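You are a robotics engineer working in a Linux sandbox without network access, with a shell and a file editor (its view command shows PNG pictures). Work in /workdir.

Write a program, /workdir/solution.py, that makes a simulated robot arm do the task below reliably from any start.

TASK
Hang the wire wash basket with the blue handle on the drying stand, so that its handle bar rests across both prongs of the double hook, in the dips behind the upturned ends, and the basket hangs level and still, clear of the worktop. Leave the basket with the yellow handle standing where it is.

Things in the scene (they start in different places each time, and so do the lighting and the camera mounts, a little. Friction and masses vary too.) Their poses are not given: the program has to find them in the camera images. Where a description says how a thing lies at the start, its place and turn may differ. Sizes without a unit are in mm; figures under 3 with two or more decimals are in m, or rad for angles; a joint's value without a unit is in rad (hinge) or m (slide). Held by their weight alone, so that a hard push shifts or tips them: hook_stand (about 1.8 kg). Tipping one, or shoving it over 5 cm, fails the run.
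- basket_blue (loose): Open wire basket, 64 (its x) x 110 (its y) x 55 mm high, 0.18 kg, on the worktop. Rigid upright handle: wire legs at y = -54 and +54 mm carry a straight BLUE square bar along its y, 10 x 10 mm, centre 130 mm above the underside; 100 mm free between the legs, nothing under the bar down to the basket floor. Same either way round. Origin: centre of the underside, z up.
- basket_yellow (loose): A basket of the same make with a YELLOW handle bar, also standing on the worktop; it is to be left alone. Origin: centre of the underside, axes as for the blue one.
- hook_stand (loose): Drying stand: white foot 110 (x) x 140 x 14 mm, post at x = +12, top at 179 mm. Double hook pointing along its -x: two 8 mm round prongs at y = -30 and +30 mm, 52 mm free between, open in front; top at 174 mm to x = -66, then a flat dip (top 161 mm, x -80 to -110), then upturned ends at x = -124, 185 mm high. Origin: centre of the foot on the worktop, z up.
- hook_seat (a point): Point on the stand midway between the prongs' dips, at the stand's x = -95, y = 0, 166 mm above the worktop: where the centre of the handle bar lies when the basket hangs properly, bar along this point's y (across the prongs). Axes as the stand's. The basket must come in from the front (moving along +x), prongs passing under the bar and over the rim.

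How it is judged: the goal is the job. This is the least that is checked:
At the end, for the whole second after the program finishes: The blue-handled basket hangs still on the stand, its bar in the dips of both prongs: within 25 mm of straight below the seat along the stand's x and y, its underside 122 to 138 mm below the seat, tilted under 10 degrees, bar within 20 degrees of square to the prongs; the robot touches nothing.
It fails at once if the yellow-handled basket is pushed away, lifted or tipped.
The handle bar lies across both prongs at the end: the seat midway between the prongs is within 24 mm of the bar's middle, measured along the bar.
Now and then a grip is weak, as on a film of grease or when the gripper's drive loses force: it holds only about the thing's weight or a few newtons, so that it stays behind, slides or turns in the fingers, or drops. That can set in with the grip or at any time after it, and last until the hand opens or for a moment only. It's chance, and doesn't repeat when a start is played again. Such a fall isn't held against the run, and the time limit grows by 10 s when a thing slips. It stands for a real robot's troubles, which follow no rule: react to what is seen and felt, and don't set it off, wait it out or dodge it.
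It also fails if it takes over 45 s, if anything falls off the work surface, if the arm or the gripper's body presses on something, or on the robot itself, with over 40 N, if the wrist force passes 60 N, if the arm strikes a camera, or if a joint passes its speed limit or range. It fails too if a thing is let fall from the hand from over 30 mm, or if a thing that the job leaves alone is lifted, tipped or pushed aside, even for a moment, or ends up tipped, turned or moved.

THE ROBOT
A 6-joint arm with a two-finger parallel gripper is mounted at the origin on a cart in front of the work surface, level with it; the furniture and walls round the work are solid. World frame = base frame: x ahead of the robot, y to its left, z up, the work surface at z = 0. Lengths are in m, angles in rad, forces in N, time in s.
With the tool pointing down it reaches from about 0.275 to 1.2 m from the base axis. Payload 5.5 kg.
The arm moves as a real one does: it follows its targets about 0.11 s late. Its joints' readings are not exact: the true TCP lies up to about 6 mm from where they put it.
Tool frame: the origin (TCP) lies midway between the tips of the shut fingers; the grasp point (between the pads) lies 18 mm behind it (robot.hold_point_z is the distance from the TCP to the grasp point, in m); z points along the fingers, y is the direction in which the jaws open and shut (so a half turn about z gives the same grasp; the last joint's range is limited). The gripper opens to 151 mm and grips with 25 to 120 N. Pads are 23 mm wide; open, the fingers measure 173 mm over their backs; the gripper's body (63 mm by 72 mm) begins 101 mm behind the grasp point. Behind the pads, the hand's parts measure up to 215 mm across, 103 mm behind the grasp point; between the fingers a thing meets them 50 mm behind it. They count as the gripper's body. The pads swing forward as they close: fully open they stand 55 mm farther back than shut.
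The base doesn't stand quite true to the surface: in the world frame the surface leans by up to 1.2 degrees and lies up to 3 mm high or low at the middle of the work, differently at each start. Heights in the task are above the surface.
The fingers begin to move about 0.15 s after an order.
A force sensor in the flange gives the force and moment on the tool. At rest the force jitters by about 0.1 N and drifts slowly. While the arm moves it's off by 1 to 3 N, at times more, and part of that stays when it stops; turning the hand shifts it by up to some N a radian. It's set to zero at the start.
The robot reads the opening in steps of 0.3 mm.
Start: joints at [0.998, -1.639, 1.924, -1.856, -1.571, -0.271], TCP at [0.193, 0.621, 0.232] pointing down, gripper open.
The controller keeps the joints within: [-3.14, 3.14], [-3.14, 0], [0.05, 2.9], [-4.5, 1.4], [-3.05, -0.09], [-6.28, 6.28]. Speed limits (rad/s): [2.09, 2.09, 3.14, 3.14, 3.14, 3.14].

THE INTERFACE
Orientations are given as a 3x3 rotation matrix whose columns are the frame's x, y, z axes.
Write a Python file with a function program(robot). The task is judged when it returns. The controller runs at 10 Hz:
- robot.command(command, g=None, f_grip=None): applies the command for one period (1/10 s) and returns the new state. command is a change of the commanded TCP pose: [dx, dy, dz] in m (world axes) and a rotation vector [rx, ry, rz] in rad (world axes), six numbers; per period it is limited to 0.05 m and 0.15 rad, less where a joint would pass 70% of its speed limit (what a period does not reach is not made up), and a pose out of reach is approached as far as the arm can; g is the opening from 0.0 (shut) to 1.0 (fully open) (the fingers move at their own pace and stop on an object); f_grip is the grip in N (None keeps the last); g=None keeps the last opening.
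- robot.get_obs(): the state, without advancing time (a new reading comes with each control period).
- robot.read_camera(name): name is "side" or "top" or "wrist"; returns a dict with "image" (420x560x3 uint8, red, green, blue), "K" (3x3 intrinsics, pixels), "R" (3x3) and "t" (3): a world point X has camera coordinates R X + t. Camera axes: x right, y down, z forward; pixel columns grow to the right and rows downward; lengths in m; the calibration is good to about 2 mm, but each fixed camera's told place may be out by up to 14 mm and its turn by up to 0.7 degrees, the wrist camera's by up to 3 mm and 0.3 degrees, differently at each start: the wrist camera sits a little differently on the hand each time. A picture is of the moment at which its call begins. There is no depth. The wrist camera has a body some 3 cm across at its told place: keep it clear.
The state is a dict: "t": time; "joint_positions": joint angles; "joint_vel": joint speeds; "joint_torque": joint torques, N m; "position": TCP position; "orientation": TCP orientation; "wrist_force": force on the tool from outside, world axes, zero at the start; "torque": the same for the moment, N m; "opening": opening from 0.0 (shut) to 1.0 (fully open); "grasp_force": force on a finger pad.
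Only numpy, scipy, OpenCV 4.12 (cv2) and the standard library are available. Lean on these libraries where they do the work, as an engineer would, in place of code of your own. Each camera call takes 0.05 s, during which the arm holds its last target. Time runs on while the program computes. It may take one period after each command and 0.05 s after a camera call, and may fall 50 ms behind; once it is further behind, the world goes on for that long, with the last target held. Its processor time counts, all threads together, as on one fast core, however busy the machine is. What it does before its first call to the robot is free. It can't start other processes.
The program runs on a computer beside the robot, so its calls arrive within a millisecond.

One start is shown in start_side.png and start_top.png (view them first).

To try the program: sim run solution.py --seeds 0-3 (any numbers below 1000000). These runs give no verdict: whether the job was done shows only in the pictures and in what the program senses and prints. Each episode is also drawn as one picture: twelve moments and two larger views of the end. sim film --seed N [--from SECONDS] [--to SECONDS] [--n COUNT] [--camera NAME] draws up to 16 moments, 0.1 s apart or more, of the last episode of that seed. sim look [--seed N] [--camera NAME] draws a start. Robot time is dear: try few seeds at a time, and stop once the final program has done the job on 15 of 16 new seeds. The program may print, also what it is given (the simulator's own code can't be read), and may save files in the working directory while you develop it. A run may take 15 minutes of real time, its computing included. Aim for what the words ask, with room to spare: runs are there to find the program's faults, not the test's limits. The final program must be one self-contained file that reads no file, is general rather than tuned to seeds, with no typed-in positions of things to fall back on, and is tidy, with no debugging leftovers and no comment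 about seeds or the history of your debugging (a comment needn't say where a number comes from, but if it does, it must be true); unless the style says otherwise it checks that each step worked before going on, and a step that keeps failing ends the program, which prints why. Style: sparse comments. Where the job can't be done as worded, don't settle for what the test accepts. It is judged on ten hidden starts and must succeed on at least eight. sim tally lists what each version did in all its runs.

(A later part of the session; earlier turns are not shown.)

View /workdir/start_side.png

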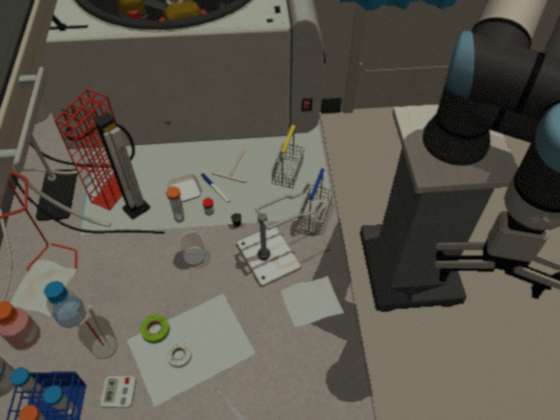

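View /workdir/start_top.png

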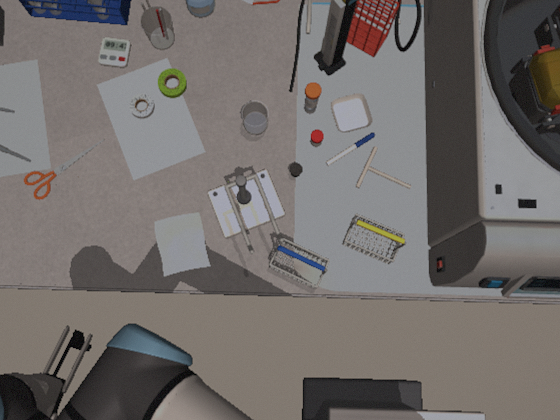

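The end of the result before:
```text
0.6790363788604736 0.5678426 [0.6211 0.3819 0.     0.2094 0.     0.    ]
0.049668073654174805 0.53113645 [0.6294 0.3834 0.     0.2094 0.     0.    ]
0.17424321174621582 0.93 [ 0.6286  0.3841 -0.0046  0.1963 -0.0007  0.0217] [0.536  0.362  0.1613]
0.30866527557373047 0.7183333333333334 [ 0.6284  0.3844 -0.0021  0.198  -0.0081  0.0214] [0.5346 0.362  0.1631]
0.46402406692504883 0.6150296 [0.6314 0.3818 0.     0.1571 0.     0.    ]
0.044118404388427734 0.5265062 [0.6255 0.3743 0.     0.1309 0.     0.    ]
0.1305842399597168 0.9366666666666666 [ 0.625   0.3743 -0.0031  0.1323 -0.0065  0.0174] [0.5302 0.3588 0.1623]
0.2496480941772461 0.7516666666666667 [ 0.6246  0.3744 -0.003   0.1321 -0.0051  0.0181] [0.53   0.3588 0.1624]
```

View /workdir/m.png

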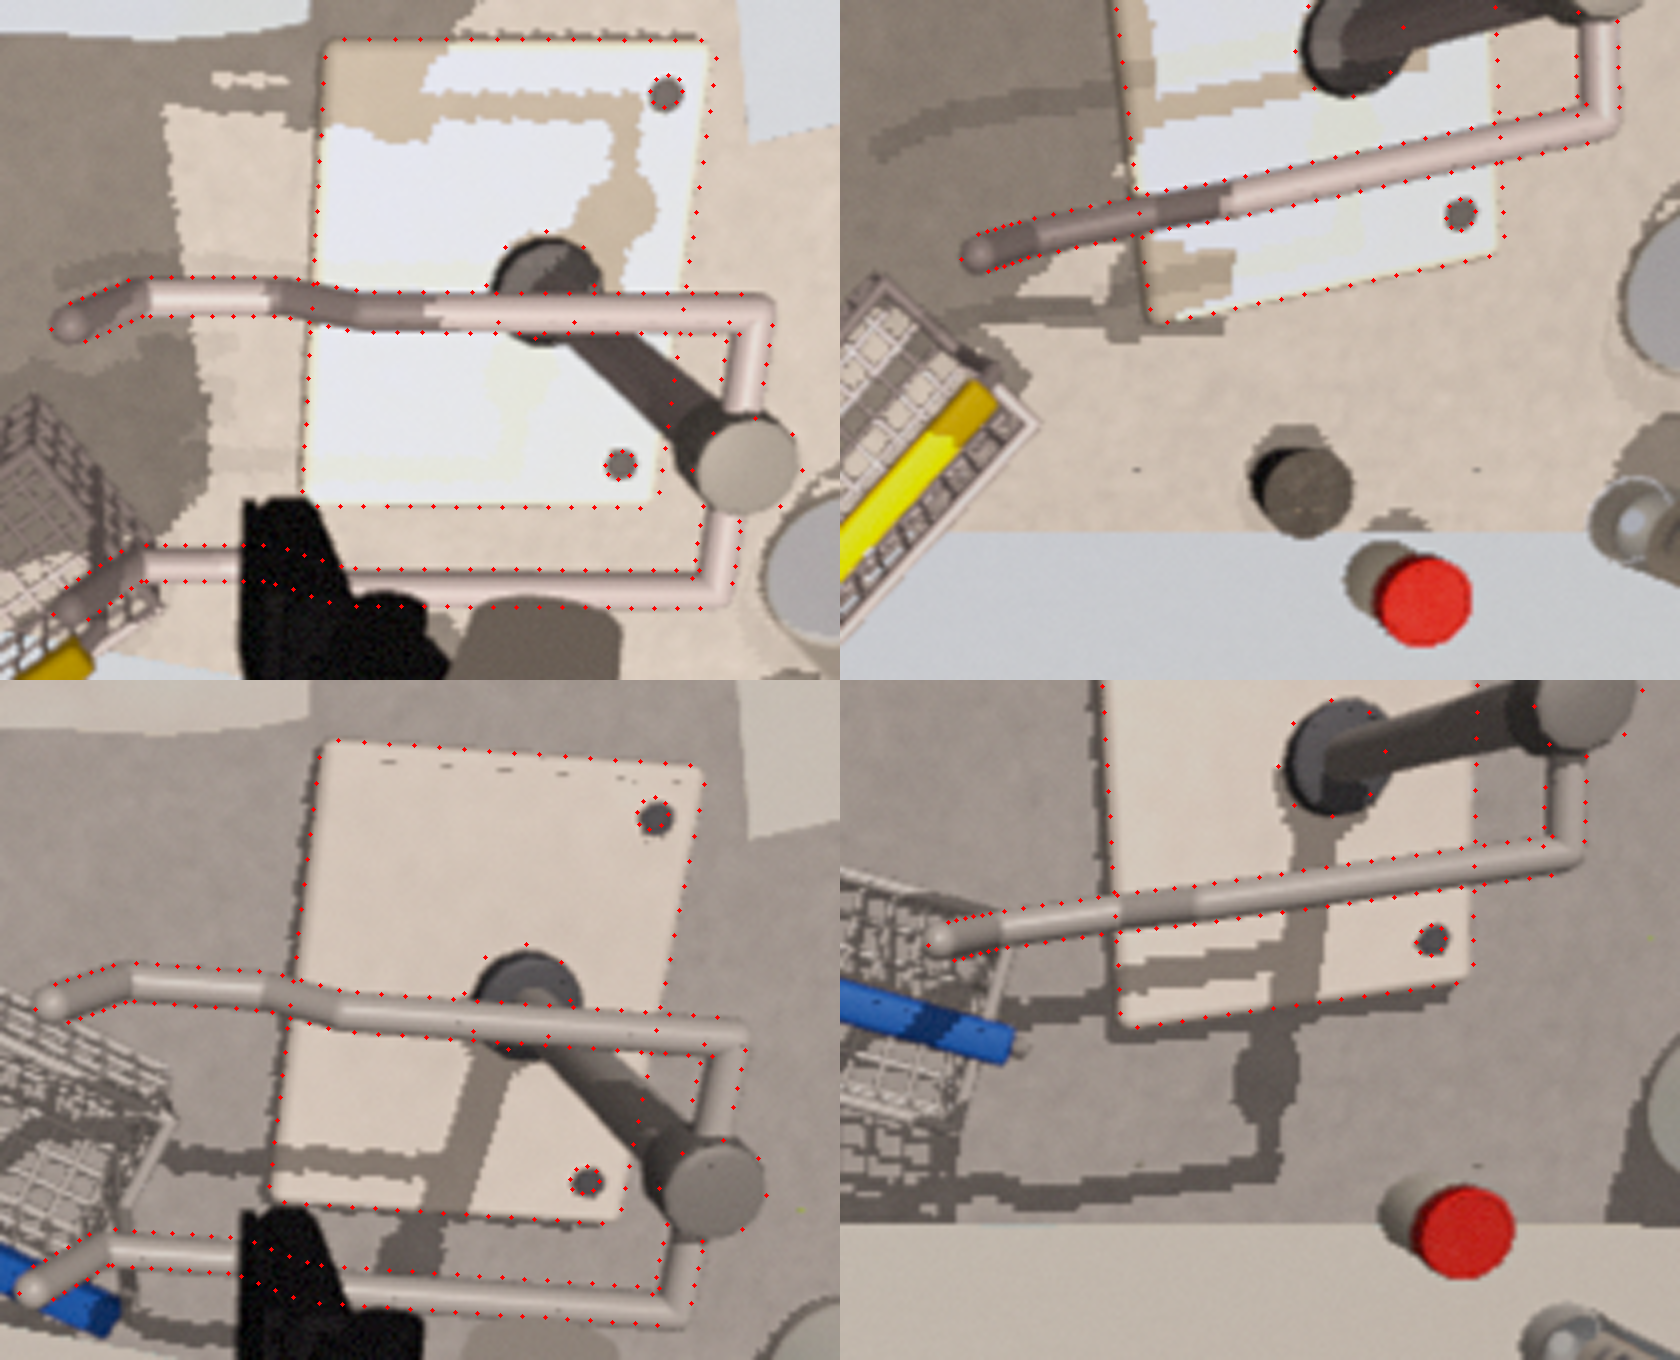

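```bash
cd /workdir; sed -i 's/0.056, 0.0045/0.056, 0.0042/g; s/0.0, 0.016)/0.0, 0.015)/; s/0.179\] + 0.011/0.179] + 0.010/' per.py
cat >> per.py <<'E'


BAR_CORNERS = np.array([[x, y, z] for x in (-1, 1) for y in (-1, 1) for z in (-1, 1)]) * [BAR_R, BAR_HALF, BAR_R]


def blobs(view, colour):
    """Pixel sets of one colour; pieces split by something thin are joined."""
    mask = cv2.morphologyEx(view.colour(colour), cv2.MORPH_OPEN, np.ones((2, 2), np.uint8), anchor=(0, 0)) 
    mask = view.colour(colour)
    count, labels, stats, _ = cv2.connectedComponentsWithStats(mask)
    return [np.argwhere(labels == k)[:, ::-1].astype(float) for k in range(1, count) if stats[k, 4] >= 12]
E
cat > t2.py <<'E'
from per import *
import pickle,time,glob
np.set_printoptions(precision=3,suppress=True,linewidth=150)
for i in (0,1):
  D=pickle.load(open(f'd/p{i}.pkl','rb')); V=[View(c) for c in D]
  for k,v in enumerate(V[:4]):
   for col in HUES:
    for b in blobs(v,col):
      w=v.on_level(b,.128); c,s,a=cv2.minAreaRect(np.float32(w[:,:2]*1000))
      if max(s)>70: print(i,k,col,np.round(c),np.round(sorted(s),1),np.percentile(v.hsv[b[:,1].astype(int),b[:,0].astype(int)],[5,50,95],axis=0).T.ravel())
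c=D[1]; out=[]
for sd in range(10,40):
  im=cv2.imread(f'pics/look_{sd-3}.png')[...,::-1].copy(); v=View(dict(c,image=im))
  T,s=search_stand(v,v.on_level(np.array([v.K[:2,2]]),0)[0],.28,np.radians(np.arange(0,360,3)))
  T,q=fit_stand([v],T); x=to_vector(T); T=pose([x[0],x[1],0],x[3]); txt=''
  for col in HUES:
    for b in blobs(v,col):
      w=apply(np.linalg.inv(T),v.on_level(b,.13)); cc,ss,a=cv2.minAreaRect(np.float32(w[:,:2]*1000))
      if max(ss)>80 and min(ss)<20:
        a=(a+(90 if ss[0]>ss[1] else 0)+90)%180-90; txt+=f' {col} {np.round(cc)} {a:.0f} L{max(ss):.0f}'
  print(sd,round(s,2),round(q,2),x[[0,1,3]],txt)
E
python3 t2.py
```

```text
0 0 blue [516.  95.] [10.1 94.3] [108.  109.  111.  127.8 180.  200.2  84.  125.  143. ]
0 0 blue [1020.  693.] [ 99.3 152.6] [101.   110.   113.   144.   190.   212.05  40.    88.   136.  ]
0 0 yellow [ 943. -513.] [61.9 90.5] [ 19.   21.   24.  156.  204.  238.   43.   50.   71.4]
0 0 yellow [ 780. -482.] [ 76.9 114.6] [ 19.   21.   22.  163.3 206.  222.   57.  100.  115. ]
0 0 yellow [484. 261.] [ 8.9 94.6] [ 25.   29.   30.  134.3 174.  185.  121.6 164.  173. ]
0 1 blue [969. 715.] [ 86.7 247.3] [102.  111.  113.  144.  175.  196.6  45.   89.  123. ]
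0 1 blue [509.  90.] [ 8.2 97.8] [109.  109.  111.  151.7 172.  182.  118.  142.  146. ]
0 1 yellow [ 813. -283.] [ 90.  120.5] [ 19.  21.  23. 142. 176. 191.  40.  89. 105.]
0 1 yellow [481. 259.] [ 9.9 98.6] [ 25.  31.  32. 142. 151. 167. 117. 153. 157.]
0 2 blue [518.  89.] [10.5 99.3] [105.   106.   110.   148.   192.   215.    86.05 197.5  206.  ]
0 2 yellow [488. 256.] [ 11.1 100.4] [ 22.   29.   30.  160.6 238.  255.  151.  219.  222. ]
0 3 yellow [495. 265.] [10.9 80.1] [ 21.   24.   24.  168.2 255.  255.  111.  174.  179. ]
1 0 blue [482. 340.] [10.7 73.6] [109.   110.   112.   133.7  184.5  199.65  95.35 116.   126.65]
1 0 blue [1034.  708.] [100.6 154. ] [100.   110.   112.   140.95 182.   203.    65.    82.   124.  ]
1 0 yellow [ 959. -517.] [ 81.4 101.2] [ 20.  22.  24. 157. 201. 224.  51.  80. 105.]
1 0 yellow [ 798. -469.] [ 89.5 114.6] [ 21.    22.    23.   149.   199.   217.    64.25  94.   108.  ]
1 0 yellow [523.  87.] [12.1 98.6] [ 21.   22.   23.  133.6 180.  195.  124.6 166.  175. ]
1 1 blue [978. 727.] [ 66.6 239.4] [107. 111. 113. 138. 161. 184.  51.  84.  91.]
1 1 blue [485. 322.] [ 9.  99.2] [109.  110.  111.  144.  168.  187.6  66.2 124.  136. ]
1 1 yellow [ 836. -272.] [ 84.  131.1] [ 20.  21.  23. 151. 175. 191.  55.  84.  96.]
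1 1 yellow [515.  64.] [ 10.7 100. ] [ 21.    22.    23.   144.65 176.   185.   111.65 168.   172.  ]
1 2 blue [479. 313.] [  9.8 100.3] [107. 108. 111. 161. 185. 211.  96. 164. 178.]
1 2 yellow [509.  56.] [ 12.2 101.4] [ 21.    24.    25.   147.65 255.   255.    97.   133.   211.  ]
1 3 blue [468. 315.] [11.9 76.5] [107. 108. 111. 161. 205. 217. 109. 160. 167.]
10 0.55 0.86 [0.659 0.414 0.137]  blue [-108. -192.] 8 L98 yellow [-191. -326.] -32 L99
11 0.6 0.91 [0.521 0.362 0.063]  blue [ -58. -292.] -39 L101 yellow [146. -40.] 3 L101
12 0.46 0.87 [0.525 0.546 0.113]  blue [ -97. -251.] -37 L98 yellow [-127. -439.] 1 L98
13 0.55 0.98 [0.685 0.375 0.177]  blue [ -80. -137.] 53 L102 yellow [-278. -264.] 8 L101
14 0.58 0.87 [0.632 0.377 0.371]  blue [-249. -221.] 73 L101 yellow [-178.  -88.] -55 L102
15 0.48 0.93 [0.592 0.415 0.026]  blue [ -91. -302.] -14 L100 yellow [-156. -148.] 28 L101
16 0.55 0.96 [0.593 0.391 0.196]  blue [-152. -162.] 69 L98 yellow [-155. -323.] -17 L99
17 0.52 0.95 [0.597 0.461 0.216]  blue [-158. -353.] 15 L100 yellow [-145. -130.] 1 L102
18 0.58 0.95 [0.545 0.38  0.043]  blue [ -77. -291.] -41 L99 yellow [-119. -151.] -14 L99
19 0.55 0.85 [0.613 0.371 0.098]  blue [-106. -302.] -74 L98 yellow [-174.  -98.] -28 L100
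20 0.58 0.86 [0.625 0.406 0.272]  yellow [-184.  -15.] -22 L100
21 0.57 0.94 [0.605 0.34  0.078]  blue [-183. -247.] 33 L99 yellow [-136.  -60.] -9 L99
22 0.56 0.97 [0.591 0.391 0.285]  blue [-182. -286.] -85 L98 yellow [-172.  -99.] -63 L97
23 0.52 0.89 [0.687 0.377 0.085]  blue [-155.  -45.] -31 L99 yellow [-198. -269.] -20 L98
24 0.54 0.94 [0.64  0.382 0.243]  blue [-106. -177.] -16 L100 yellow [-212. -295.] -34 L100
25 0.49 0.72 [0.551 0.418 0.196]  blue [ -76. -173.] 19 L97 yellow [-171. -330.] 3 L98
26 0.58 0.96 [0.549 0.469 0.323]  blue [-163. -268.] 66 L100 yellow [-156. -112.] -13 L100
27 0.52 0.73 [0.628 0.428 0.163]  blue [-169.  -92.] 48 L98 yellow [-137. -295.] -33 L98
28 0.54 0.98 [0.646 0.413 0.166]  blue [-112. -155.] -41 L101 yellow [-201. -297.] -9 L101
29 0.57 0.8 [0.621 0.332 0.155]  blue [-108. -157.] -18 L99 yellow [-228. -264.] -14 L99
30 0.58 0.88 [0.632 0.336 0.261]  blue [-146. -146.] 32 L98 yellow [-265. -201.] -24 L100
31 0.55 0.97 [0.562 0.496 0.316]  blue [-132. -259.] -37 L98 yellow [-201. -392.] -3 L100
32 0.5 0.94 [0.581 0.416 0.186]  blue [ -90. -220.] 22 L100 yellow [-176. -105.] -20 L100
33 0.52 0.95 [0.591 0.438 0.052]  blue [ -80. -209.] 64 L100 yellow [-184. -338.] -60 L100
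34 0.58 0.96 [0.644 0.366 0.322]  blue [ -95. -156.] -67 L100 yellow [-191.  -66.] -30 L99
35 0.58 0.97 [0.592 0.441 0.396]  blue [-212. -243.] 50 L99 yellow [-128. -140.] -51 L100
36 0.51 0.86 [0.599 0.372 0.164]  blue [ -77. -143.] -83 L99 yellow [-198. -270.] -43 L99
37 0.58 0.96 [0.604 0.374 0.299]  blue [-146.  -86.] -80 L100 yellow [-236. -253.] -19 L98
38 0.54 0.97 [0.613 0.386 0.19 ]  blue [-281. -283.] -35 L101 yellow [-186. -112.] -73 L101
39 0.57 0.97 [0.642 0.332 0.191]  blue [-161. -286.] 63 L100 yellow [-162. -113.] -8 L100
```

```bash
cd /workdir; python3 - <<'E'
s=open('per.py').read()
edges=s[s.index('def stand_edges'):s.index('def fit_stand')].rstrip()+'\n'
head='''"""Hang the blue-handled basket on the double hook without touching the yellow one."""
import itertools

import cv2
import numpy as np
from scipy.ndimage import map_coordinates
from scipy.optimize import least_squares
from scipy.spatial.transform import Rotation

cv2.setNumThreads(1)

# A basket's frame has its origin in the middle of the bar: y along the bar, z up.
BAR_Z = 0.130
BAR_CORNERS = np.array(list(itertools.product((-0.005, 0.005), (-0.05, 0.05), (-0.005, 0.005))))
HUES = {"blue": (100, 124), "yellow": (17, 37)}

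FOOT_Z, PRONG_Y, PRONG_R = 0.014, 0.030, 0.004
PRONG = np.array([[0.012, 0.170], [-0.066, 0.170], [-0.080, 0.157], [-0.110, 0.157], [-0.124, 0.181]])
DARK_DISCS = [(0.042, 0.056, 0.0042), (0.042, -0.056, 0.0042), (0.012, 0.0, 0.015)]
SEAT = np.array([-0.095, 0.0, 0.166])

STROKE, GAP, GRIP = 0.151, 0.034, 60.0
PASS_Z, HOVER, FIRST_LIFT = 0.207, 0.012, 0.012
TOOL_DOWN = np.array([[0, 1, 0, 0], [1, 0, 0, 0], [0, 0, -1, 0], [0, 0, 0, 1.0]])


class Failure(Exception):
    """The job cannot go on."""


class Retry(Exception):
    """A step went wrong; start again from a fresh look."""


# ---------------------------------------------------------------- geometry

def pose(xyz=(0, 0, 0), yaw=0.0, pitch=0.0, roll=0.0):
    T = np.eye(4)
    T[:3, :3] = Rotation.from_euler("ZYX", [yaw, pitch, roll]).as_matrix()
    T[:3, 3] = xyz
    return T


def to_pose(v):
    return pose(v[:3], *v[3:])


def to_vector(T):
    return np.r_[T[:3, 3], Rotation.from_matrix(T[:3, :3]).as_euler("ZYX")]


def relative(A, B):
    return np.linalg.solve(A, B)


def apply(T, points):
    return points @ T[:3, :3].T + T[:3, 3]


def unit(v):
    return v / np.linalg.norm(v, axis=-1, keepdims=True)


def line(a, b, step):
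    a, b = np.array(a, float), np.array(b, float)
    return np.linspace(a, b, int(np.linalg.norm(b - a) / step) + 2)


def polyline(corners, step):
    return np.vstack([line(a, b, step) for a, b in zip(corners, corners[1:])])


def half_turn(angle):
    return (angle + np.pi / 2) % np.pi - np.pi / 2


# ---------------------------------------------------------------- vision

class View:
    def __init__(self, shot):
        self.image, self.K, self.R, self.t = (shot[k] for k in ("image", "K", "R", "t"))
        self.eye = -self.R.T @ self.t

    def project(self, points):
        p = (points @ self.R.T + self.t) @ self.K.T
        return p[..., :2] / p[..., 2:]

    def on_level(self, pixels, z):
        rays = np.c_[pixels, np.ones(len(pixels))] @ np.linalg.inv(self.K).T @ self.R
        return self.eye + rays * ((z - self.eye[2]) / rays[:, 2:])

    def log_gray(self):
        return np.log(cv2.cvtColor(self.image, cv2.COLOR_RGB2GRAY).astype(np.float32) + 12)

    def tint(self, colour):
        """1 where a pixel has a bar's colour, 0 where it has not."""
        hsv = cv2.cvtColor(self.image, cv2.COLOR_RGB2HSV)
        lo, hi = HUES[colour]
        gate = cv2.inRange(hsv, (lo, 0, 35), (hi, 255, 255)) > 0
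        return gate * np.clip((hsv[..., 1] - np.float32(60)) / 90, 0, 1)


def fit_outline(views, fields, outline, T, prior, sigma, reaches=(5, 4, 3, 2, 1.5)):
    """Pull a model's outline onto the pictures' edges; returns its pose and the share matched."""
    fields = [cv2.GaussianBlur(f, (0, 0), 0.7) for f in fields]
    x = to_vector(relative(prior, T))
    for reach in reaches:
        T, matches, total = prior @ to_pose(x), [], 0
        steps = np.arange(-reach, reach + 0.01, 0.25)
        for view, field in zip(views, fields):
            points, normals, dark = outline(apply(np.linalg.inv(T), view.eye))
            px = view.project(apply(T, points))
            n = unit(view.project(apply(T, points + 1e-3 * normals)) - px)
            scan = px[:, None] + steps[:, None] * n[:, None]
            ahead, behind = (map_coordinates(field, (scan + d * n[:, None]).T[::-1], order=1, cval=np.nan).T
                             for d in (0.5, -0.5))
            slope = np.nan_to_num(np.where(dark[:, None], ahead - behind, np.abs(ahead - behind)))
            k = (np.sqrt(np.maximum(slope, 0)) * np.exp(-0.5 * (steps / reach) ** 2)).argmax(1)
            rows = np.arange(len(k))
            ok = (slope[rows, k] > 0.02) & (k > 0) & (k < len(steps) - 1)
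            matches.append((view, points[ok], n[ok], scan[rows, k][ok]))
            total += len(points)

        def gaps(x):
            T = prior @ to_pose(x)
            return np.hstack([((v.project(apply(T, p)) - q) * n).sum(1) for v, p, n, q in matches])

        def residuals(x):
            g = gaps(x)
            return np.r_[g / (1 + (3 * g / reach) ** 2) ** 0.4, x / sigma]

        x = least_squares(residuals, x, x_scale=[0.01] * 3 + [0.1] * 3, max_nfev=6).x
    return prior @ to_pose(x), np.sum(np.abs(gaps(x)) < 1) / total


'''
edges=edges.replace('def stand_edges(eye, step):','def stand_outline(eye, step=0.004):').replace('stand_edges','stand_outline')
rest='''

def fit_stand(views, T):
    v = to_vector(T)
    return fit_outline(views, [view.log_gray() for view in views], stand_outline, T,
                       pose([v[0], v[1], 0], v[3]), [1, 1, 0.01, 1, 0.02, 0.02])


def bar_outline(eye):
    rays = BAR_CORNERS - eye
    axes = np.linalg.svd(eye[None])[2]
    flat = rays @ axes[1:].T / (rays @ axes[:1].T)
    hull = BAR_CORNERS[cv2.convexHull(flat.astype(np.float32), returnPoints=False).ravel()]
    points, normals = [], []
    for a, b in zip(hull, np.roll(hull, 1, axis=0)):
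        p = line(a, b, 0.004 if abs(a[1] - b[1]) > 0.05 else 0.0015)[1:-1]
        n = unit(np.cross(b - a, a - eye))
        points.append(p), normals.append(np.tile(n * np.sign(n @ a), (len(p), 1)))
    points = np.vstack(points)
    return points, np.vstack(normals), np.ones(len(points), bool)


def search_bar(view, colour, z):
    """Poses of the strips of this colour that would be a bar's size at height z, best first."""
    mask = (view.tint(colour) > 0.5).astype(np.uint8)
    bridge = int(0.016 * view.K[0, 0] / (view.eye[2] - z)) | 1
    joined = cv2.morphologyEx(mask, cv2.MORPH_CLOSE, np.ones((bridge, bridge), np.uint8))
    found = []
    for image in (mask, joined):
        for contour in cv2.findContours(image, cv2.RETR_EXTERNAL, cv2.CHAIN_APPROX_NONE)[0]:
            if len(contour) < 30:
                continue
            centre, (a, b), angle = cv2.minAreaRect(np.float32(view.on_level(contour[:, 0], z)[:, :2]))
            if 0.065 < max(a, b) < 0.125 and 0.004 < min(a, b) < 0.024:
                yaw = half_turn(np.radians(angle) + (np.pi / 2 if a > b else 0))
                found.append((abs(max(a, b) - 0.1), pose([*centre, z], yaw)))
    return [T for _, T in sorted(found, key=lambda f: f[0])]


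def align_bar(view, colour, T, reach):
    """Slide a bar's pose level until its silhouette covers the most of its colour."""
    corners = view.project(apply(T, BAR_CORNERS))
    middle = view.project(T[:3, 3])
    pixels = reach * view.K[0, 0] / np.linalg.norm(view.eye - T[:3, 3])
    half = int(np.abs(corners - middle).max()) + 4
    template = np.zeros((2 * half + 1,) * 2, np.float32)
    cv2.fillConvexPoly(template, cv2.convexHull(np.int32(16 * (corners - middle + half))), 1.0, shift=4)
    r = int(pixels)
    shift = np.float32([[1, 0, half + r - middle[0]], [0, 1, half + r - middle[1]]])
    window = cv2.warpAffine(view.tint(colour), shift, (2 * (half + r) + 1,) * 2)
    cover = cv2.matchTemplate(window, template, cv2.TM_CCORR) / template.sum()
    _, score, _, place = cv2.minMaxLoc(cover)
    moved = T.copy()
    moved[:3, 3] = view.on_level([middle + place - r], T[2, 3])[0]
    return moved, score


def fit_bar(views, colour, guess, sigma=(1, 1, 0.002, 1, 0.002, 0.005), reach=0.035):
    """Refine a bar's pose from the views that show it well; None if there is none."""
    seen = [(*align_bar(view, colour, guess, reach), view) for view in views]
    seen = [s for s in seen if s[1] > max(0.35, 0.8 * max(t[1] for t in seen))]
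    if not seen:
        return None
    start = max(seen, key=lambda s: s[1])[0]
    views = [s[2] for s in seen]
    T, share = fit_outline(views, [-v.tint(colour) for v in views], bar_outline, start, guess, sigma)
    return T if share > 0.3 else None


# ---------------------------------------------------------------- planning, in the stand's frame
# A path is a list of bar poses (x, y, z, yaw, pitch). What moves is boxes; what stands is spheres.

BASKET_BOXES = [([0, 0, 0], [0.005, 0.056, 0.005]),
                ([0, 0.054, -0.036], [0.003, 0.004, 0.040]),
                ([0, -0.054, -0.036], [0.003, 0.004, 0.040]),
                ([0, 0, -0.102], [0.033, 0.056, 0.028])]


def hand_boxes(gap):
    return [([0, 0, 0], [gap / 2 + 0.011, 0.012, 0.018]),
            ([0, 0, 0.028], [gap / 2 + 0.022, 0.014, 0.012]),
            ([0, 0, 0.120], [gap / 2 + 0.040, 0.020, 0.083]),
            ([0, 0, 0.200], [0.065, 0.037, 0.110])]


def spheres(points, radius):
    return np.c_[points, np.full(len(points), radius)]


def stand_spheres():
    parts = [spheres(polyline([(x, y, z) for x, z in PRONG], 0.006), PRONG_R) for y in (-PRONG_Y, PRONG_Y)]
    foot = [(0.05, -0.065), (-0.05, -0.065), (-0.05, 0.065), (0.05, 0.065)]
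    parts.append(spheres(polyline([(x, y, 0.009) for x, y in foot], 0.03), 0.005))
    parts.append(spheres(line([0.012, 0, 0.02], [0.012, 0, 0.172], 0.03), 0.011))
    return np.vstack(parts)


def basket_spheres(T):
    handle = [(0, -0.054, -0.075), (0, -0.054, 0), (0, 0.054, 0), (0, 0.054, -0.075)]
    rim = [(x * 0.031, y * 0.054, -0.076) for x, y in ((1, 1), (1, -1), (-1, -1), (-1, 1), (1, 1))]
    return np.vstack([spheres(apply(T, line([0, -0.047, 0], [0, 0.047, 0], 0.007)), 0.006),
                      spheres(apply(T, polyline(handle, 0.009)), 0.003),
                      spheres(apply(T, polyline(rim, 0.009)), 0.002)])


def box_gaps(path, boxes, balls):
    """Distance from each box to the nearest ball at each pose of the path."""
    turns = Rotation.from_euler("ZYX", np.pad(path[:, 3:], ((0, 0), (0, 6 - path.shape[1])))).as_matrix()
    local = np.float32(turns.transpose(0, 2, 1) @ (balls[:, :3].T - path[:, :3, None])).transpose(1, 0, 2).copy()
    radii, gaps = np.float32(balls[:, 3]), []
    for centre, half in np.float32(boxes):
        d = np.abs(local - centre[:, None, None]) - half[:, None, None]
        outside = np.sqrt((np.maximum(d, 0) ** 2).sum(0))
        gaps.append((outside + np.minimum(d.max(0), 0) - radii).min(1))
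    return np.array(gaps, float).T


def travel(a, b):
    """How far the basket's farthest part moves between two poses."""
    d = np.abs(b - a)
    return np.linalg.norm(d[..., :3], axis=-1) + 0.065 * d[..., 3] + 0.13 * d[..., 4]


def densify(nodes, step):
    return np.vstack([np.linspace(a, b, int(travel(a, b) / step) + 1, endpoint=False)
                      for a, b in zip(nodes, nodes[1:])] + [nodes[-1]])


class Planner:
    AMPLE, LEAST = 0.010, 0.0015

    def __init__(self, yellow):
        self.stand, self.yellow = stand_spheres(), basket_spheres(yellow)
        self.boxes = BASKET_BOXES + hand_boxes(0.01)[:3]

    def choose_grasp(self, blue):
        """Pose of the grasp point on the bar; it is shifted or leant along the bar only to gain room."""
        options = []
        for shift, lean in itertools.product((0, 0.005, -0.005), (0, 0.12, -0.12, 0.24, -0.24)):
            grasp = pose([0, shift, 0], roll=lean)
            path = np.array([to_vector(blue @ grasp @ pose([0, 0, h])) for h in np.arange(0, 0.1, 0.01)])
            room = box_gaps(path, hand_boxes(GAP), np.vstack([self.stand, self.yellow])).min()
            options.append((min(room, self.AMPLE) - 0.5 * abs(shift) - 0.015 * abs(lean), room, grasp))
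        _, room, grasp = max(options, key=lambda o: o[0])
        if room < self.LEAST:
            raise Failure("there is no room for the fingers at the blue bar")
        extent = [np.abs(apply(grasp, np.array(c) + np.sign(BAR_CORNERS) * h) - apply(grasp, np.array(c))).max(0)
                  for c, h in hand_boxes(0.01)[:1]]
        self.boxes = BASKET_BOXES + [(apply(grasp, np.array(c)), np.maximum(h, extent[0] * [0, 1, 0]))
                                     for c, h in hand_boxes(0.01)[:3]]
        return grasp

    def gaps(self, path):
        stand = box_gaps(path, self.boxes, self.stand)
        seating = (path[:, 2] < SEAT[2] + HOVER) & (path[:, 2] > SEAT[2] - 1e-6) & (np.abs(path[:, 0] - SEAT[0]) < 0.008)
        stand[seating & (np.abs(path[:, 1]) < 0.02), 0] = HOVER
        return stand, box_gaps(path, self.boxes[:4], self.yellow)

    def room(self, path):
        stand, yellow = self.gaps(path)
        return np.minimum(stand.min(1), yellow.min(1))

    def improve_entry(self, sketch):
        """Bend a sketched way on to the hook for room. Its first and last legs stay vertical."""
        sketch = np.array(sketch, float)
        count = len(sketch)
        rise = np.zeros((count + 2, 5))
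        rise[0, 2], rise[-2, 2] = 0.085, HOVER
        source = np.r_[0, np.arange(count), count - 1]
        lengths = [int(d / 0.007) + 2 for d in travel((sketch[source] + rise)[:-1], (sketch[source] + rise)[1:])]
        along = np.hstack([i + np.arange(n) / n for i, n in enumerate(lengths)] + [count + 1])
        blend = np.maximum(1 - np.abs(along[:, None] - np.arange(count + 2)), 0)
        weights = blend @ np.eye(count)[source]
        stiffness = np.tile([6, 6, 10, 1.0, 0.8], (count, 1))
        stiffness[-1] = [40, 25, 1, 5, 1]
        play = np.tile([0.06, 0.08, 0.02, 0.5, 0.35], (count, 1))
        play[-1] = [0.005, 0.010, 1e-7, 0.12, 1e-7]

        def crowding(path):
            stand, yellow = self.gaps(path)
            return np.c_[np.maximum(1 - stand / 0.013, 0), np.maximum(1 - yellow / 0.018, 0)] ** 2

        def samples(x):
            return blend @ ((sketch + x.reshape(count, 5))[source] + rise)

        def residuals(x):
            return np.r_[crowding(samples(x)).ravel(), stiffness.ravel() * x]

        def jacobian(x):
            path = samples(x)
            here = crowding(path)
            slopes = np.zeros(here.shape + (5,))
            near = here.any(1)
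            for k, h in enumerate((2e-4, 2e-4, 2e-4, 2e-3, 2e-3)):
                if near.any():
                    slopes[near, :, k] = (crowding(path[near] + h * np.eye(5)[k]) - here[near]) / h
            J = np.einsum("sbk,sn->sbnk", slopes, weights).reshape(-1, count * 5)
            return np.vstack([J, np.diag(stiffness.ravel())])

        x = least_squares(residuals, np.zeros(count * 5), jacobian, bounds=(-play.ravel(), play.ravel()),
                          x_scale=np.tile([0.01, 0.01, 0.01, 0.1, 0.1], count), ftol=3e-3, max_nfev=25).x
        nodes = (sketch + x.reshape(count, 5))[source] + rise
        return nodes[1:], self.room(densify(nodes, 0.003)).min()

    def entry(self):
        """Way from a staging pose to the seat: from the front if there is room, else from a side."""
        end = [[-0.100, 0, 0.203, 0, 0], [*SEAT, 0, 0]]
        sketches = [[[-0.176, 0, PASS_Z, 0, 0], [-0.150, 0, PASS_Z, 0, 0], [-0.125, 0, PASS_Z, 0, 0]] + end]
        for side, tilt in ((0.06, 0.0), (0.125, -0.3), (-0.125, -0.3)):
            x = -0.176 if abs(side) < 0.1 else -0.150
            sketches.append([[x, side, PASS_Z, 0, tilt], [-0.147, 0.5 * side, 0.204, 0, -0.25],
                             [-0.145, 0.08 * side, 0.203, 0, -0.3], [-0.122, 0, 0.203, 0, -0.15]] + end)
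        best = (None, -np.inf)
        for sketch in sketches:
            best = max(best, self.improve_entry(sketch), key=lambda b: b[1])
            if best[1] > self.AMPLE:
                break
        if best[1] < self.LEAST:
            raise Failure("the yellow basket leaves no room to hang the blue one")
        return best[0]

    def transfer(self, start, staging):
        """Short, low way from just above the worktop to the staging pose."""
        need = self.room(np.array([start, staging])).min()
        known = {}

        def leg_room(a, b):
            key = a.tobytes() + b.tobytes()
            if key not in known:
                known[key] = self.room(densify([a, b], 0.008)[1:]).min()
            return known[key]

        steps = [np.zeros(2)] + [r * np.array([np.cos(a), np.sin(a)])
                                 for r in (0.025, 0.05, 0.08) for a in np.radians(np.arange(90, 271, 30))]
        routes = []
        for step, z in itertools.product(steps, (staging[2], 0.290, 0.340)):
            out = start + np.r_[step, 0, 0, 0]
            up, over = np.r_[out[:2], z, out[3:]], np.r_[staging[:2], z, staging[3:]]
            for via in ([], [np.r_[min(over[0], up[0]) - 0.01, up[1], z, up[3] / 2, 0]],
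                        [np.r_[-0.225, (up[1] + over[1]) / 2, z, up[3] / 2, 0]]):
                nodes = np.array([start, out, up, *via, over, staging])
                nodes = nodes[np.r_[True, travel(nodes[:-1], nodes[1:]) > 1e-6]]
                routes.append((travel(nodes[:-1], nodes[1:]).sum() + 3 * np.linalg.norm(step), nodes))
        routes.sort(key=lambda r: r[0])
        for margin in (0.018, 0.012, 0.008, 0.004, self.LEAST):
            for _, nodes in routes:
                legs = list(zip(nodes, nodes[1:]))
                if all(leg_room(a, b) > min(margin, need - 0.001 if i in (0, len(legs) - 1) else margin)
                       for i, (a, b) in enumerate(legs)):
                    return nodes
        raise Failure("there is no free way from the blue basket to the hook")
'''
open('solution.py','w').write(head+edges+rest)
E
cat > t3.py <<'E'
from solution import *
import pickle,time,os
np.set_printoptions(precision=3,suppress=True,linewidth=150)
if not os.path.exists('lay.pkl'):
  c=pickle.load(open('d/p1.pkl','rb'))[1]; L={}
  for sd in range(10,100):
    v=View(dict(c,image=cv2.imread(f'pics/look_{sd-3}.png')[...,::-1].copy()))
    T,s=search_stand(v,v.on_level(np.array([v.K[:2,2]]),0)[0],.28,np.radians(np.arange(0,360,3)))
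    T,q=fit_stand([v],T); x=to_vector(T); T=pose([x[0],x[1],0],x[3])
    B=[search_bar(v,col,.13) for col in HUES]
    if s<.48 or q<.7 or not all(B) or max(map(len,B))>2: print(sd,s,q,x,[len(b) for b in B])
    if all(B): L[sd]=[relative(T,b[0]) for b in B]+[T]
  pickle.dump(L,open('lay.pkl','wb'))
for sd,(b,y,T) in pickle.load(open('lay.pkl','rb')).items():
  t=time.time(); P=Planner(y); q=to_vector(b)[:5]; q[3]=half_turn(q[3]); b=to_pose(q); msg=''
  try:
    g=P.choose_grasp(b); msg+=f'g{to_vector(g)[[1,5]]}'; e=P.entry(); msg+=f' entry{e[0]} seat{e[-1][[0,1,3]]} {P.room(densify(e,.002)).min()*1e3:.1f} t{time.time()-t:.1f}'
    n=P.transfer(q+[0,0,FIRST_LIFT,0,0],e[0]); msg+=f' n{len(n)} z{n[:,2].max():.2f} {P.room(densify(n,.002)).min()*1e3:.1f} t{time.time()-t:.1f}'
  except Failure as f: msg+=str(f)
  print(sd,to_vector(y)[[0,1,3]],msg)
E
for s in $(seq 40 99); do sim look --seed $s --camera top >/dev/null; done; OMP_NUM_THREADS=1 python3 t3.py
```

```text
12 0.4640134 0.84 [ 0.521  0.541 -0.016  0.117 -0.034  0.034] [2, 2]
18 0.584458 0.9133333333333333 [0.543 0.377 0.    0.052 0.    0.   ] [4, 2]
36 0.5113952 0.8466666666666667 [ 0.598  0.372 -0.009  0.163  0.016 -0.021] [4, 2]
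40 0.58374643 0.94 [ 0.623  0.392  0.    -0.052  0.     0.   ] [2, 4]
58 0.46853486 0.73 [ 0.588  0.425 -0.008  0.135 -0.023 -0.005] [2, 2]
67 0.5428567 0.9333333333333333 [ 0.525  0.48  -0.013  0.171 -0.007 -0.005] [4, 2]
70 0.4659481 0.89 [ 0.549  0.559  0.005  0.4   -0.006  0.052] [2, 2]
71 0.5233668 0.9633333333333334 [ 0.634  0.356 -0.007  0.278  0.     0.014] [0, 2]
78 0.5914742 0.95 [ 0.595  0.441 -0.004  0.352 -0.008  0.027] [3, 2]
79 0.52346975 0.61 [ 0.647  0.369 -0.     0.052  0.     0.   ] [2, 2]
91 0.47386038 0.91 [ 0.587  0.407 -0.002  0.163 -0.006  0.037] [2, 2]
10 [-0.189 -0.325 -0.566] g[0. 0.] entry[-0.176  0.     0.207  0.     0.   ] seat[-0.095  0.     0.   ] 12.0 t0.2 n4 z0.21 36.7 t0.2
11 [ 0.144 -0.039  0.061] g[0. 0.] entry[-0.176  0.     0.207  0.     0.   ] seat[-0.095  0.     0.   ] 12.0 t0.2 n4 z0.21 36.7 t0.3
12 [-0.124 -0.434  0.007] g[0. 0.] entry[-0.176  0.     0.207  0.     0.   ] seat[-0.095  0.     0.   ] 12.0 t0.2 n4 z0.21 36.8 t0.3
13 [-0.279 -0.263  0.13 ] g[0. 0.] entry[-0.176  0.     0.207  0.     0.   ] seat[-0.095  0.     0.   ] 12.0 t0.2 n4 z0.21 33.5 t0.3
14 [-0.18  -0.088 -0.97 ] g[0. 0.] entry[-0.176  0.06   0.207 -0.     0.   ] seat[-0.09   0.003  0.034] 5.1 t1.6 n4 z0.29 15.0 t2.5
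15 [-0.163 -0.144  0.442] g[0. 0.] entry[-0.176  0.     0.207  0.     0.   ] seat[-0.095  0.     0.   ] 12.0 t0.2 n5 z0.29 15.0 t1.0
16 [-0.158 -0.32  -0.326] g[0. 0.] entry[-0.176  0.     0.207  0.     0.   ] seat[-0.095  0.     0.   ] 12.0 t0.2 n3 z0.21 27.4 t0.3
17 [-0.152 -0.132  0.034] g[0. 0.] entry[-0.176  0.     0.207 -0.     0.   ] seat[-0.095 -0.    -0.   ] 12.0 t0.2 n4 z0.29 13.8 t1.4
18 [-0.118 -0.147 -0.246] g[0. 0.] entry[-0.176  0.     0.207  0.     0.   ] seat[-0.095  0.     0.   ] 12.0 t0.2 n5 z0.29 15.0 t0.8
19 [-0.17  -0.096 -0.502] g[0. 0.] entry[-0.176  0.06   0.207  0.    -0.   ] seat[-0.09   0.006 -0.016] 7.3 t1.2 n5 z0.29 15.0 t2.4
20 [-0.184 -0.015 -0.372] g[0. 0.] entry[-0.15  -0.125  0.207 -0.001 -0.298] seat[-0.09  -0.001 -0.025] 9.8 t1.8 n3 z0.21 19.1 t1.8
21 [-0.135 -0.059 -0.137] g[0. 0.]the yellow basket leaves no room to hang the blue one
22 [-0.171 -0.098 -1.108] g[0. 0.] entry[-0.176  0.001  0.207  0.001  0.   ] seat[-0.09   0.004  0.041] 9.4 t1.3 n5 z0.29 15.1 t2.4
23 [-0.196 -0.267 -0.345] g[0.   0.12] entry[-0.176  0.     0.207  0.     0.   ] seat[-0.095  0.001 -0.002] 9.8 t0.9 n4 z0.21 12.2 t0.9
24 [-0.211 -0.295 -0.584] g[0. 0.] entry[-0.176  0.     0.207  0.     0.   ] seat[-0.095  0.     0.   ] 12.0 t0.2 n4 z0.21 36.8 t0.3
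25 [-0.166 -0.332  0.063] g[0. 0.] entry[-0.176  0.     0.207  0.     0.   ] seat[-0.095  0.     0.   ] 12.0 t0.2 n4 z0.21 36.8 t0.2
26 [-0.155 -0.112 -0.238] g[0. 0.] entry[-0.182  0.013  0.207  0.003  0.032] seat[-0.09   0.005 -0.004] 7.2 t1.3 n4 z0.29 16.3 t1.4
27 [-0.134 -0.295 -0.576] g[0. 0.] entry[-0.176  0.     0.207  0.     0.   ] seat[-0.095  0.     0.   ] 12.0 t0.2 n3 z0.21 25.5 t0.2
28 [-0.202 -0.297 -0.151] g[0. 0.] entry[-0.176  0.     0.207  0.     0.   ] seat[-0.095  0.     0.   ] 12.0 t0.2 n4 z0.21 34.2 t0.2
29 [-0.224 -0.264 -0.25 ] g[0. 0.] entry[-0.176  0.     0.207  0.     0.   ] seat[-0.095  0.     0.   ] 12.0 t0.2 n4 z0.21 31.4 t0.2
30 [-0.26  -0.203 -0.42 ] g[0. 0.] entry[-0.176  0.     0.207  0.     0.   ] seat[-0.095  0.     0.   ] 12.0 t0.2 n3 z0.21 24.8 t0.2
31 [-0.201 -0.392 -0.052] g[0. 0.] entry[-0.176  0.     0.207  0.     0.   ] seat[-0.095  0.     0.   ] 12.0 t0.2 n4 z0.21 27.6 t0.2
32 [-0.176 -0.098 -0.361] g[0. 0.] entry[-0.15   0.125  0.206  0.    -0.294] seat[-0.09   0.006 -0.   ] 7.9 t1.4 n4 z0.34 22.3 t1.7
33 [-0.185 -0.337 -1.053] g[0. 0.] entry[-0.176  0.     0.207  0.     0.   ] seat[-0.095  0.     0.   ] 12.0 t0.2 n4 z0.21 36.8 t0.3
34 [-0.191 -0.065 -0.515] g[0. 0.] entry[-0.175  0.065  0.207  0.002 -0.008] seat[-0.09   0.     0.017] 9.8 t1.3 n5 z0.29 12.5 t1.8
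35 [-0.129 -0.139 -0.892] g[0. 0.] entry[-0.176  0.     0.207  0.     0.   ] seat[-0.095  0.     0.   ] 12.0 t0.2 n5 z0.21 21.0 t0.5
36 [-0.196 -0.27  -0.75 ] g[0. 0.] entry[-0.176  0.     0.207  0.     0.   ] seat[-0.095  0.     0.   ] 12.0 t0.2 n4 z0.21 24.2 t0.2
37 [-0.236 -0.252 -0.362] g[0. 0.] entry[-0.176  0.     0.207  0.     0.   ] seat[-0.095  0.     0.   ] 12.0 t0.2 n5 z0.21 9.5 t0.2
38 [-0.192 -0.106 -1.291] g[0. 0.] entry[-0.176  0.     0.207  0.     0.   ] seat[-0.095  0.     0.   ] 12.0 t0.3 n4 z0.29 15.0 t1.4
39 [-0.161 -0.11  -0.154] g[0. 0.] entry[-0.15   0.125  0.206 -0.    -0.296] seat[-0.09   0.005 -0.035] 7.5 t1.3 n4 z0.34 24.3 t1.7
40 [-0.13  -0.198 -0.912] g[0. 0.] entry[-0.176  0.     0.207  0.     0.   ] seat[-0.095  0.     0.   ] 12.0 t0.2 n5 z0.29 15.0 t0.9
41 [-0.157 -0.107  0.001] g[0. 0.] entry[-0.176  0.06   0.207  0.    -0.   ] seat[-0.09   0.002  0.12 ] 6.9 t1.1 n4 z0.29 15.0 t2.2
42 [-0.206 -0.397 -0.383] g[0. 0.] entry[-0.176  0.     0.207  0.     0.   ] seat[-0.095  0.     0.   ] 12.0 t0.3 n4 z0.21 36.8 t0.3
43 [-0.246 -0.309 -0.096] g[0. 0.] entry[-0.176  0.     0.207  0.     0.   ] seat[-0.095  0.     0.   ] 12.0 t0.2 n3 z0.21 20.9 t0.2
44 [-0.247 -0.251 -0.529] g[0. 0.] entry[-0.176  0.     0.207  0.     0.   ] seat[-0.095  0.     0.   ] 12.0 t0.2 n3 z0.21 23.4 t0.2
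45 [-0.136  0.065 -0.123] g[0. 0.]the yellow basket leaves no room to hang the blue one
46 [-0.261 -0.208 -0.535] g[0. 0.] entry[-0.176  0.     0.207  0.     0.   ] seat[-0.095  0.     0.   ] 12.0 t0.2 n3 z0.21 25.0 t0.2
47 [-0.13  -0.266  0.136] g[-0.005  0.24 ] entry[-0.15  -0.125  0.206 -0.001 -0.294] seat[-0.09   0.006 -0.006] 6.5 t0.9 n4 z0.21 4.0 t0.9
48 [-0.176 -0.107 -1.182] g[0. 0.] entry[-0.176  0.     0.207  0.     0.   ] seat[-0.09   0.002  0.014] 11.3 t0.2 n5 z0.29 15.0 t0.9
49 [-0.166 -0.391 -0.222] g[0. 0.] entry[-0.176  0.     0.207  0.     0.   ] seat[-0.095  0.     0.   ] 12.0 t0.2 n4 z0.21 36.8 t0.2
50 [-0.314 -0.184 -0.71 ] g[0. 0.] entry[-0.176  0.     0.207  0.     0.   ] seat[-0.095  0.     0.   ] 12.0 t0.2 n3 z0.21 17.7 t0.2
51 [-0.148 -0.206 -0.215] g[0. 0.] entry[-0.176  0.     0.207  0.     0.   ] seat[-0.095  0.     0.   ] 12.0 t0.2 n4 z0.29 12.8 t1.2
52 [-0.075 -0.4   -0.246] g[0. 0.] entry[-0.176  0.     0.207  0.     0.   ] seat[-0.095  0.     0.   ] 12.0 t0.2 n4 z0.21 36.8 t0.2
53 [-0.014 -0.223 -0.796] g[0. 0.] entry[-0.176  0.     0.207  0.     0.   ] seat[-0.095  0.     0.   ] 12.0 t0.2 n3 z0.21 28.5 t0.2
54 [-0.111 -0.152 -0.02 ] g[0. 0.] entry[-0.176  0.     0.207  0.     0.   ] seat[-0.095  0.     0.   ] 12.0 t0.2 n3 z0.21 23.8 t0.2
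55 [-0.191 -0.031 -0.294] g[0. 0.] entry[-0.15   0.126  0.205  0.002 -0.285] seat[-0.095 -0.    -0.   ] 9.9 t1.4 n4 z0.34 27.8 t1.7
56 [-0.246 -0.286 -0.516] g[0. 0.] entry[-0.176  0.     0.207  0.     0.   ] seat[-0.095  0.     0.   ] 12.0 t0.2 n3 z0.21 34.4 t0.2
57 [-0.152 -0.009 -0.105] g[0. 0.]the yellow basket leaves no room to hang the blue one
58 [-0.167 -0.127 -0.447] g[0. 0.] entry[-0.176  0.     0.207  0.     0.   ] seat[-0.095  0.     0.   ] 12.0 t0.2 n5 z0.29 15.0 t0.9
59 [-0.169 -0.052  0.104] g[0. 0.] entry[-0.15   0.126  0.206  0.001 -0.291] seat[-0.09   0.001  0.015] 9.8 t1.5 n4 z0.34 25.2 t1.7
60 [-0.218 -0.187 -0.856] g[0. 0.] entry[-0.176  0.     0.207  0.     0.   ] seat[-0.095  0.     0.   ] 12.0 t0.2 n3 z0.21 16.9 t0.2
61 [-0.136  0.048 -0.044] g[0. 0.]the yellow basket leaves no room to hang the blue one
62 [-0.155 -0.156 -0.307] g[0. 0.] entry[-0.176  0.     0.207  0.     0.   ] seat[-0.095  0.     0.   ] 12.0 t0.2 n3 z0.21 8.5 t0.2
63 [-0.217 -0.351 -0.731] g[0. 0.] entry[-0.176  0.     0.207  0.     0.   ] seat[-0.095  0.     0.   ] 12.0 t0.2 n4 z0.21 36.8 t0.2
64 [-0.158 -0.11  -0.286] g[0. 0.] entry[-0.183  0.014  0.207  0.002  0.036] seat[-0.09   0.005 -0.   ] 6.8 t1.3 n5 z0.29 16.2 t1.5
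65 [-0.173 -0.148 -0.902] g[0. 0.] entry[-0.176  0.     0.207  0.     0.   ] seat[-0.095  0.     0.   ] 12.0 t0.2 n5 z0.29 15.0 t1.2
66 [-0.188 -0.081 -0.776] g[0. 0.] entry[-0.176  0.06   0.207  0.    -0.   ] seat[-0.09   0.004  0.008] 9.0 t1.5 n4 z0.29 15.0 t2.3
67 [-0.132 -0.436 -1.289] g[0. 0.] entry[-0.176  0.     0.207  0.     0.   ] seat[-0.095  0.     0.   ] 12.0 t0.2 n4 z0.21 36.8 t0.2
68 [-0.195 -0.379 -0.443] g[0. 0.] entry[-0.176  0.     0.207  0.     0.   ] seat[-0.095  0.     0.   ] 12.0 t0.5 n3 z0.21 23.1 t0.7
69 [-0.237 -0.289 -0.602] g[0. 0.] entry[-0.176  0.     0.207  0.     0.   ] seat[-0.095  0.     0.   ] 12.0 t0.4 n3 z0.21 31.0 t0.4
70 [-0.261 -0.399 -0.945] g[0. 0.] entry[-0.176  0.     0.207  0.     0.   ] seat[-0.095  0.     0.   ] 12.0 t0.3 n3 z0.21 27.8 t0.3
72 [-0.154 -0.293 -0.761] g[0. 0.] entry[-0.176  0.     0.207  0.     0.   ] seat[-0.095  0.     0.   ] 12.0 t0.2 n3 z0.21 28.2 t0.2
73 [-0.137 -0.199 -1.154] g[0. 0.] entry[-0.176  0.     0.207  0.     0.   ] seat[-0.095  0.     0.   ] 12.0 t0.2 n4 z0.21 20.3 t0.5
74 [-0.132 -0.039 -0.017] g[0. 0.]the yellow basket leaves no room to hang the blue one
75 [-0.093 -0.166 -1.078] g[0. 0.] entry[-0.176  0.     0.207  0.     0.   ] seat[-0.095  0.     0.   ] 12.0 t0.2 n3 z0.21 8.8 t0.2
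76 [-0.129 -0.13  -0.76 ] g[0. 0.] entry[-0.15   0.125  0.206  0.001 -0.292] seat[-0.095  0.002 -0.001] 9.8 t0.7 n4 z0.34 28.7 t1.0
77 [-0.225 -0.32  -0.33 ] g[0. 0.] entry[-0.176  0.     0.207  0.     0.   ] seat[-0.095  0.     0.   ] 12.0 t0.2 n4 z0.21 36.8 t0.2
78 [-0.252 -0.268 -0.902] g[0.   0.12] entry[-0.176  0.     0.207  0.     0.   ] seat[-0.095  0.001 -0.002] 9.8 t0.8 n4 z0.21 16.0 t0.9
79 [-0.265 -0.287 -0.162] g[0. 0.] entry[-0.176  0.     0.207  0.     0.   ] seat[-0.095  0.     0.   ] 12.0 t0.2 n4 z0.21 31.6 t0.2
80 [-0.212 -0.289 -0.651] g[0. 0.] entry[-0.176  0.     0.207  0.     0.   ] seat[-0.095  0.     0.   ] 12.0 t0.2 n4 z0.21 36.8 t0.2
81 [-0.233 -0.196 -0.125] g[0. 0.] entry[-0.176  0.     0.207  0.     0.   ] seat[-0.095  0.     0.   ] 12.0 t0.2 n3 z0.21 21.0 t0.2
82 [-0.246 -0.279 -0.992] g[0. 0.] entry[-0.176  0.     0.207  0.     0.   ] seat[-0.095  0.     0.   ] 12.0 t0.2 n4 z0.21 29.9 t0.2
83 [-0.125 -0.365 -0.356] g[0. 0.] entry[-0.176  0.     0.207  0.     0.   ] seat[-0.095  0.     0.   ] 12.0 t0.2 n3 z0.21 18.8 t0.2
84 [-0.188 -0.052 -0.678] g[0. 0.] entry[-0.15   0.125  0.207  0.    -0.3  ] seat[-0.09   0.002  0.09 ] 7.7 t1.9 n4 z0.34 28.0 t2.4
85 [-0.067 -0.367 -0.176] g[0. 0.] entry[-0.176  0.     0.207  0.     0.   ] seat[-0.095  0.     0.   ] 12.0 t0.2 n4 z0.21 34.2 t0.3
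86 [-0.179 -0.391 -0.611] g[0. 0.] entry[-0.176  0.     0.207  0.     0.   ] seat[-0.095  0.     0.   ] 12.0 t0.2 n4 z0.21 36.8 t0.3
87 [-0.155 -0.11  -1.234] g[0. 0.] entry[-0.15   0.125  0.206  0.001 -0.293] seat[-0.091  0.005 -0.015] 8.2 t0.9 n4 z0.34 25.4 t1.1
88 [-0.21  -0.371 -0.329] g[0. 0.] entry[-0.176  0.     0.207  0.     0.   ] seat[-0.095  0.     0.   ] 12.0 t0.2 n4 z0.21 36.8 t0.2
89 [-0.196 -0.271  0.052] g[0. 0.] entry[-0.176  0.     0.207  0.     0.   ] seat[-0.095  0.     0.   ] 12.0 t0.2 n4 z0.21 19.7 t0.3
90 [-0.2   -0.061 -0.159] g[0. 0.] entry[-0.174  0.077  0.207 -0.006 -0.011] seat[-0.095 -0.    -0.   ] 10.7 t0.6 n4 z0.29 12.1 t1.7
91 [-0.131 -0.055  0.027] g[0. 0.]the yellow basket leaves no room to hang the blue one
92 [-0.203 -0.269 -0.593] g[0. 0.] entry[-0.176  0.     0.207  0.     0.   ] seat[-0.095  0.     0.   ] 12.0 t0.2 n4 z0.21 31.0 t0.2
93 [-0.192 -0.132  0.495] g[0. 0.] entry[-0.176  0.     0.207  0.     0.   ] seat[-0.095  0.     0.   ] 12.0 t0.2 n5 z0.29 15.0 t0.9
94 [-0.145 -0.096 -0.04 ] g[0. 0.]the yellow basket leaves no room to hang the blue one
95 [-0.138 -0.155 -0.504] g[0. 0.] entry[-0.176  0.     0.207  0.     0.   ] seat[-0.095  0.     0.   ] 12.0 t0.2 n5 z0.21 20.8 t0.3
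96 [-0.179 -0.326 -0.817] g[0. 0.] entry[-0.176  0.     0.207  0.     0.   ] seat[-0.095  0.     0.   ] 12.0 t0.2 n4 z0.21 36.8 t0.2
97 [-0.328 -0.197 -0.763] g[0. 0.] entry[-0.176  0.     0.207  0.     0.   ] seat[-0.095  0.     0.   ] 12.0 t0.2 n3 z0.21 32.9 t0.3
98 [-0.114 -0.198 -1.099] g[0. 0.] entry[-0.176  0.     0.207  0.     0.   ] seat[-0.095  0.     0.   ] 12.0 t0.2 n5 z0.29 15.0 t1.3
99 [-0.205 -0.091 -1.023] g[0. 0.] entry[-0.176  0.06   0.207 -0.     0.   ] seat[-0.095 -0.    -0.   ] 10.1 t0.6 n4 z0.29 15.0 t1.4
```

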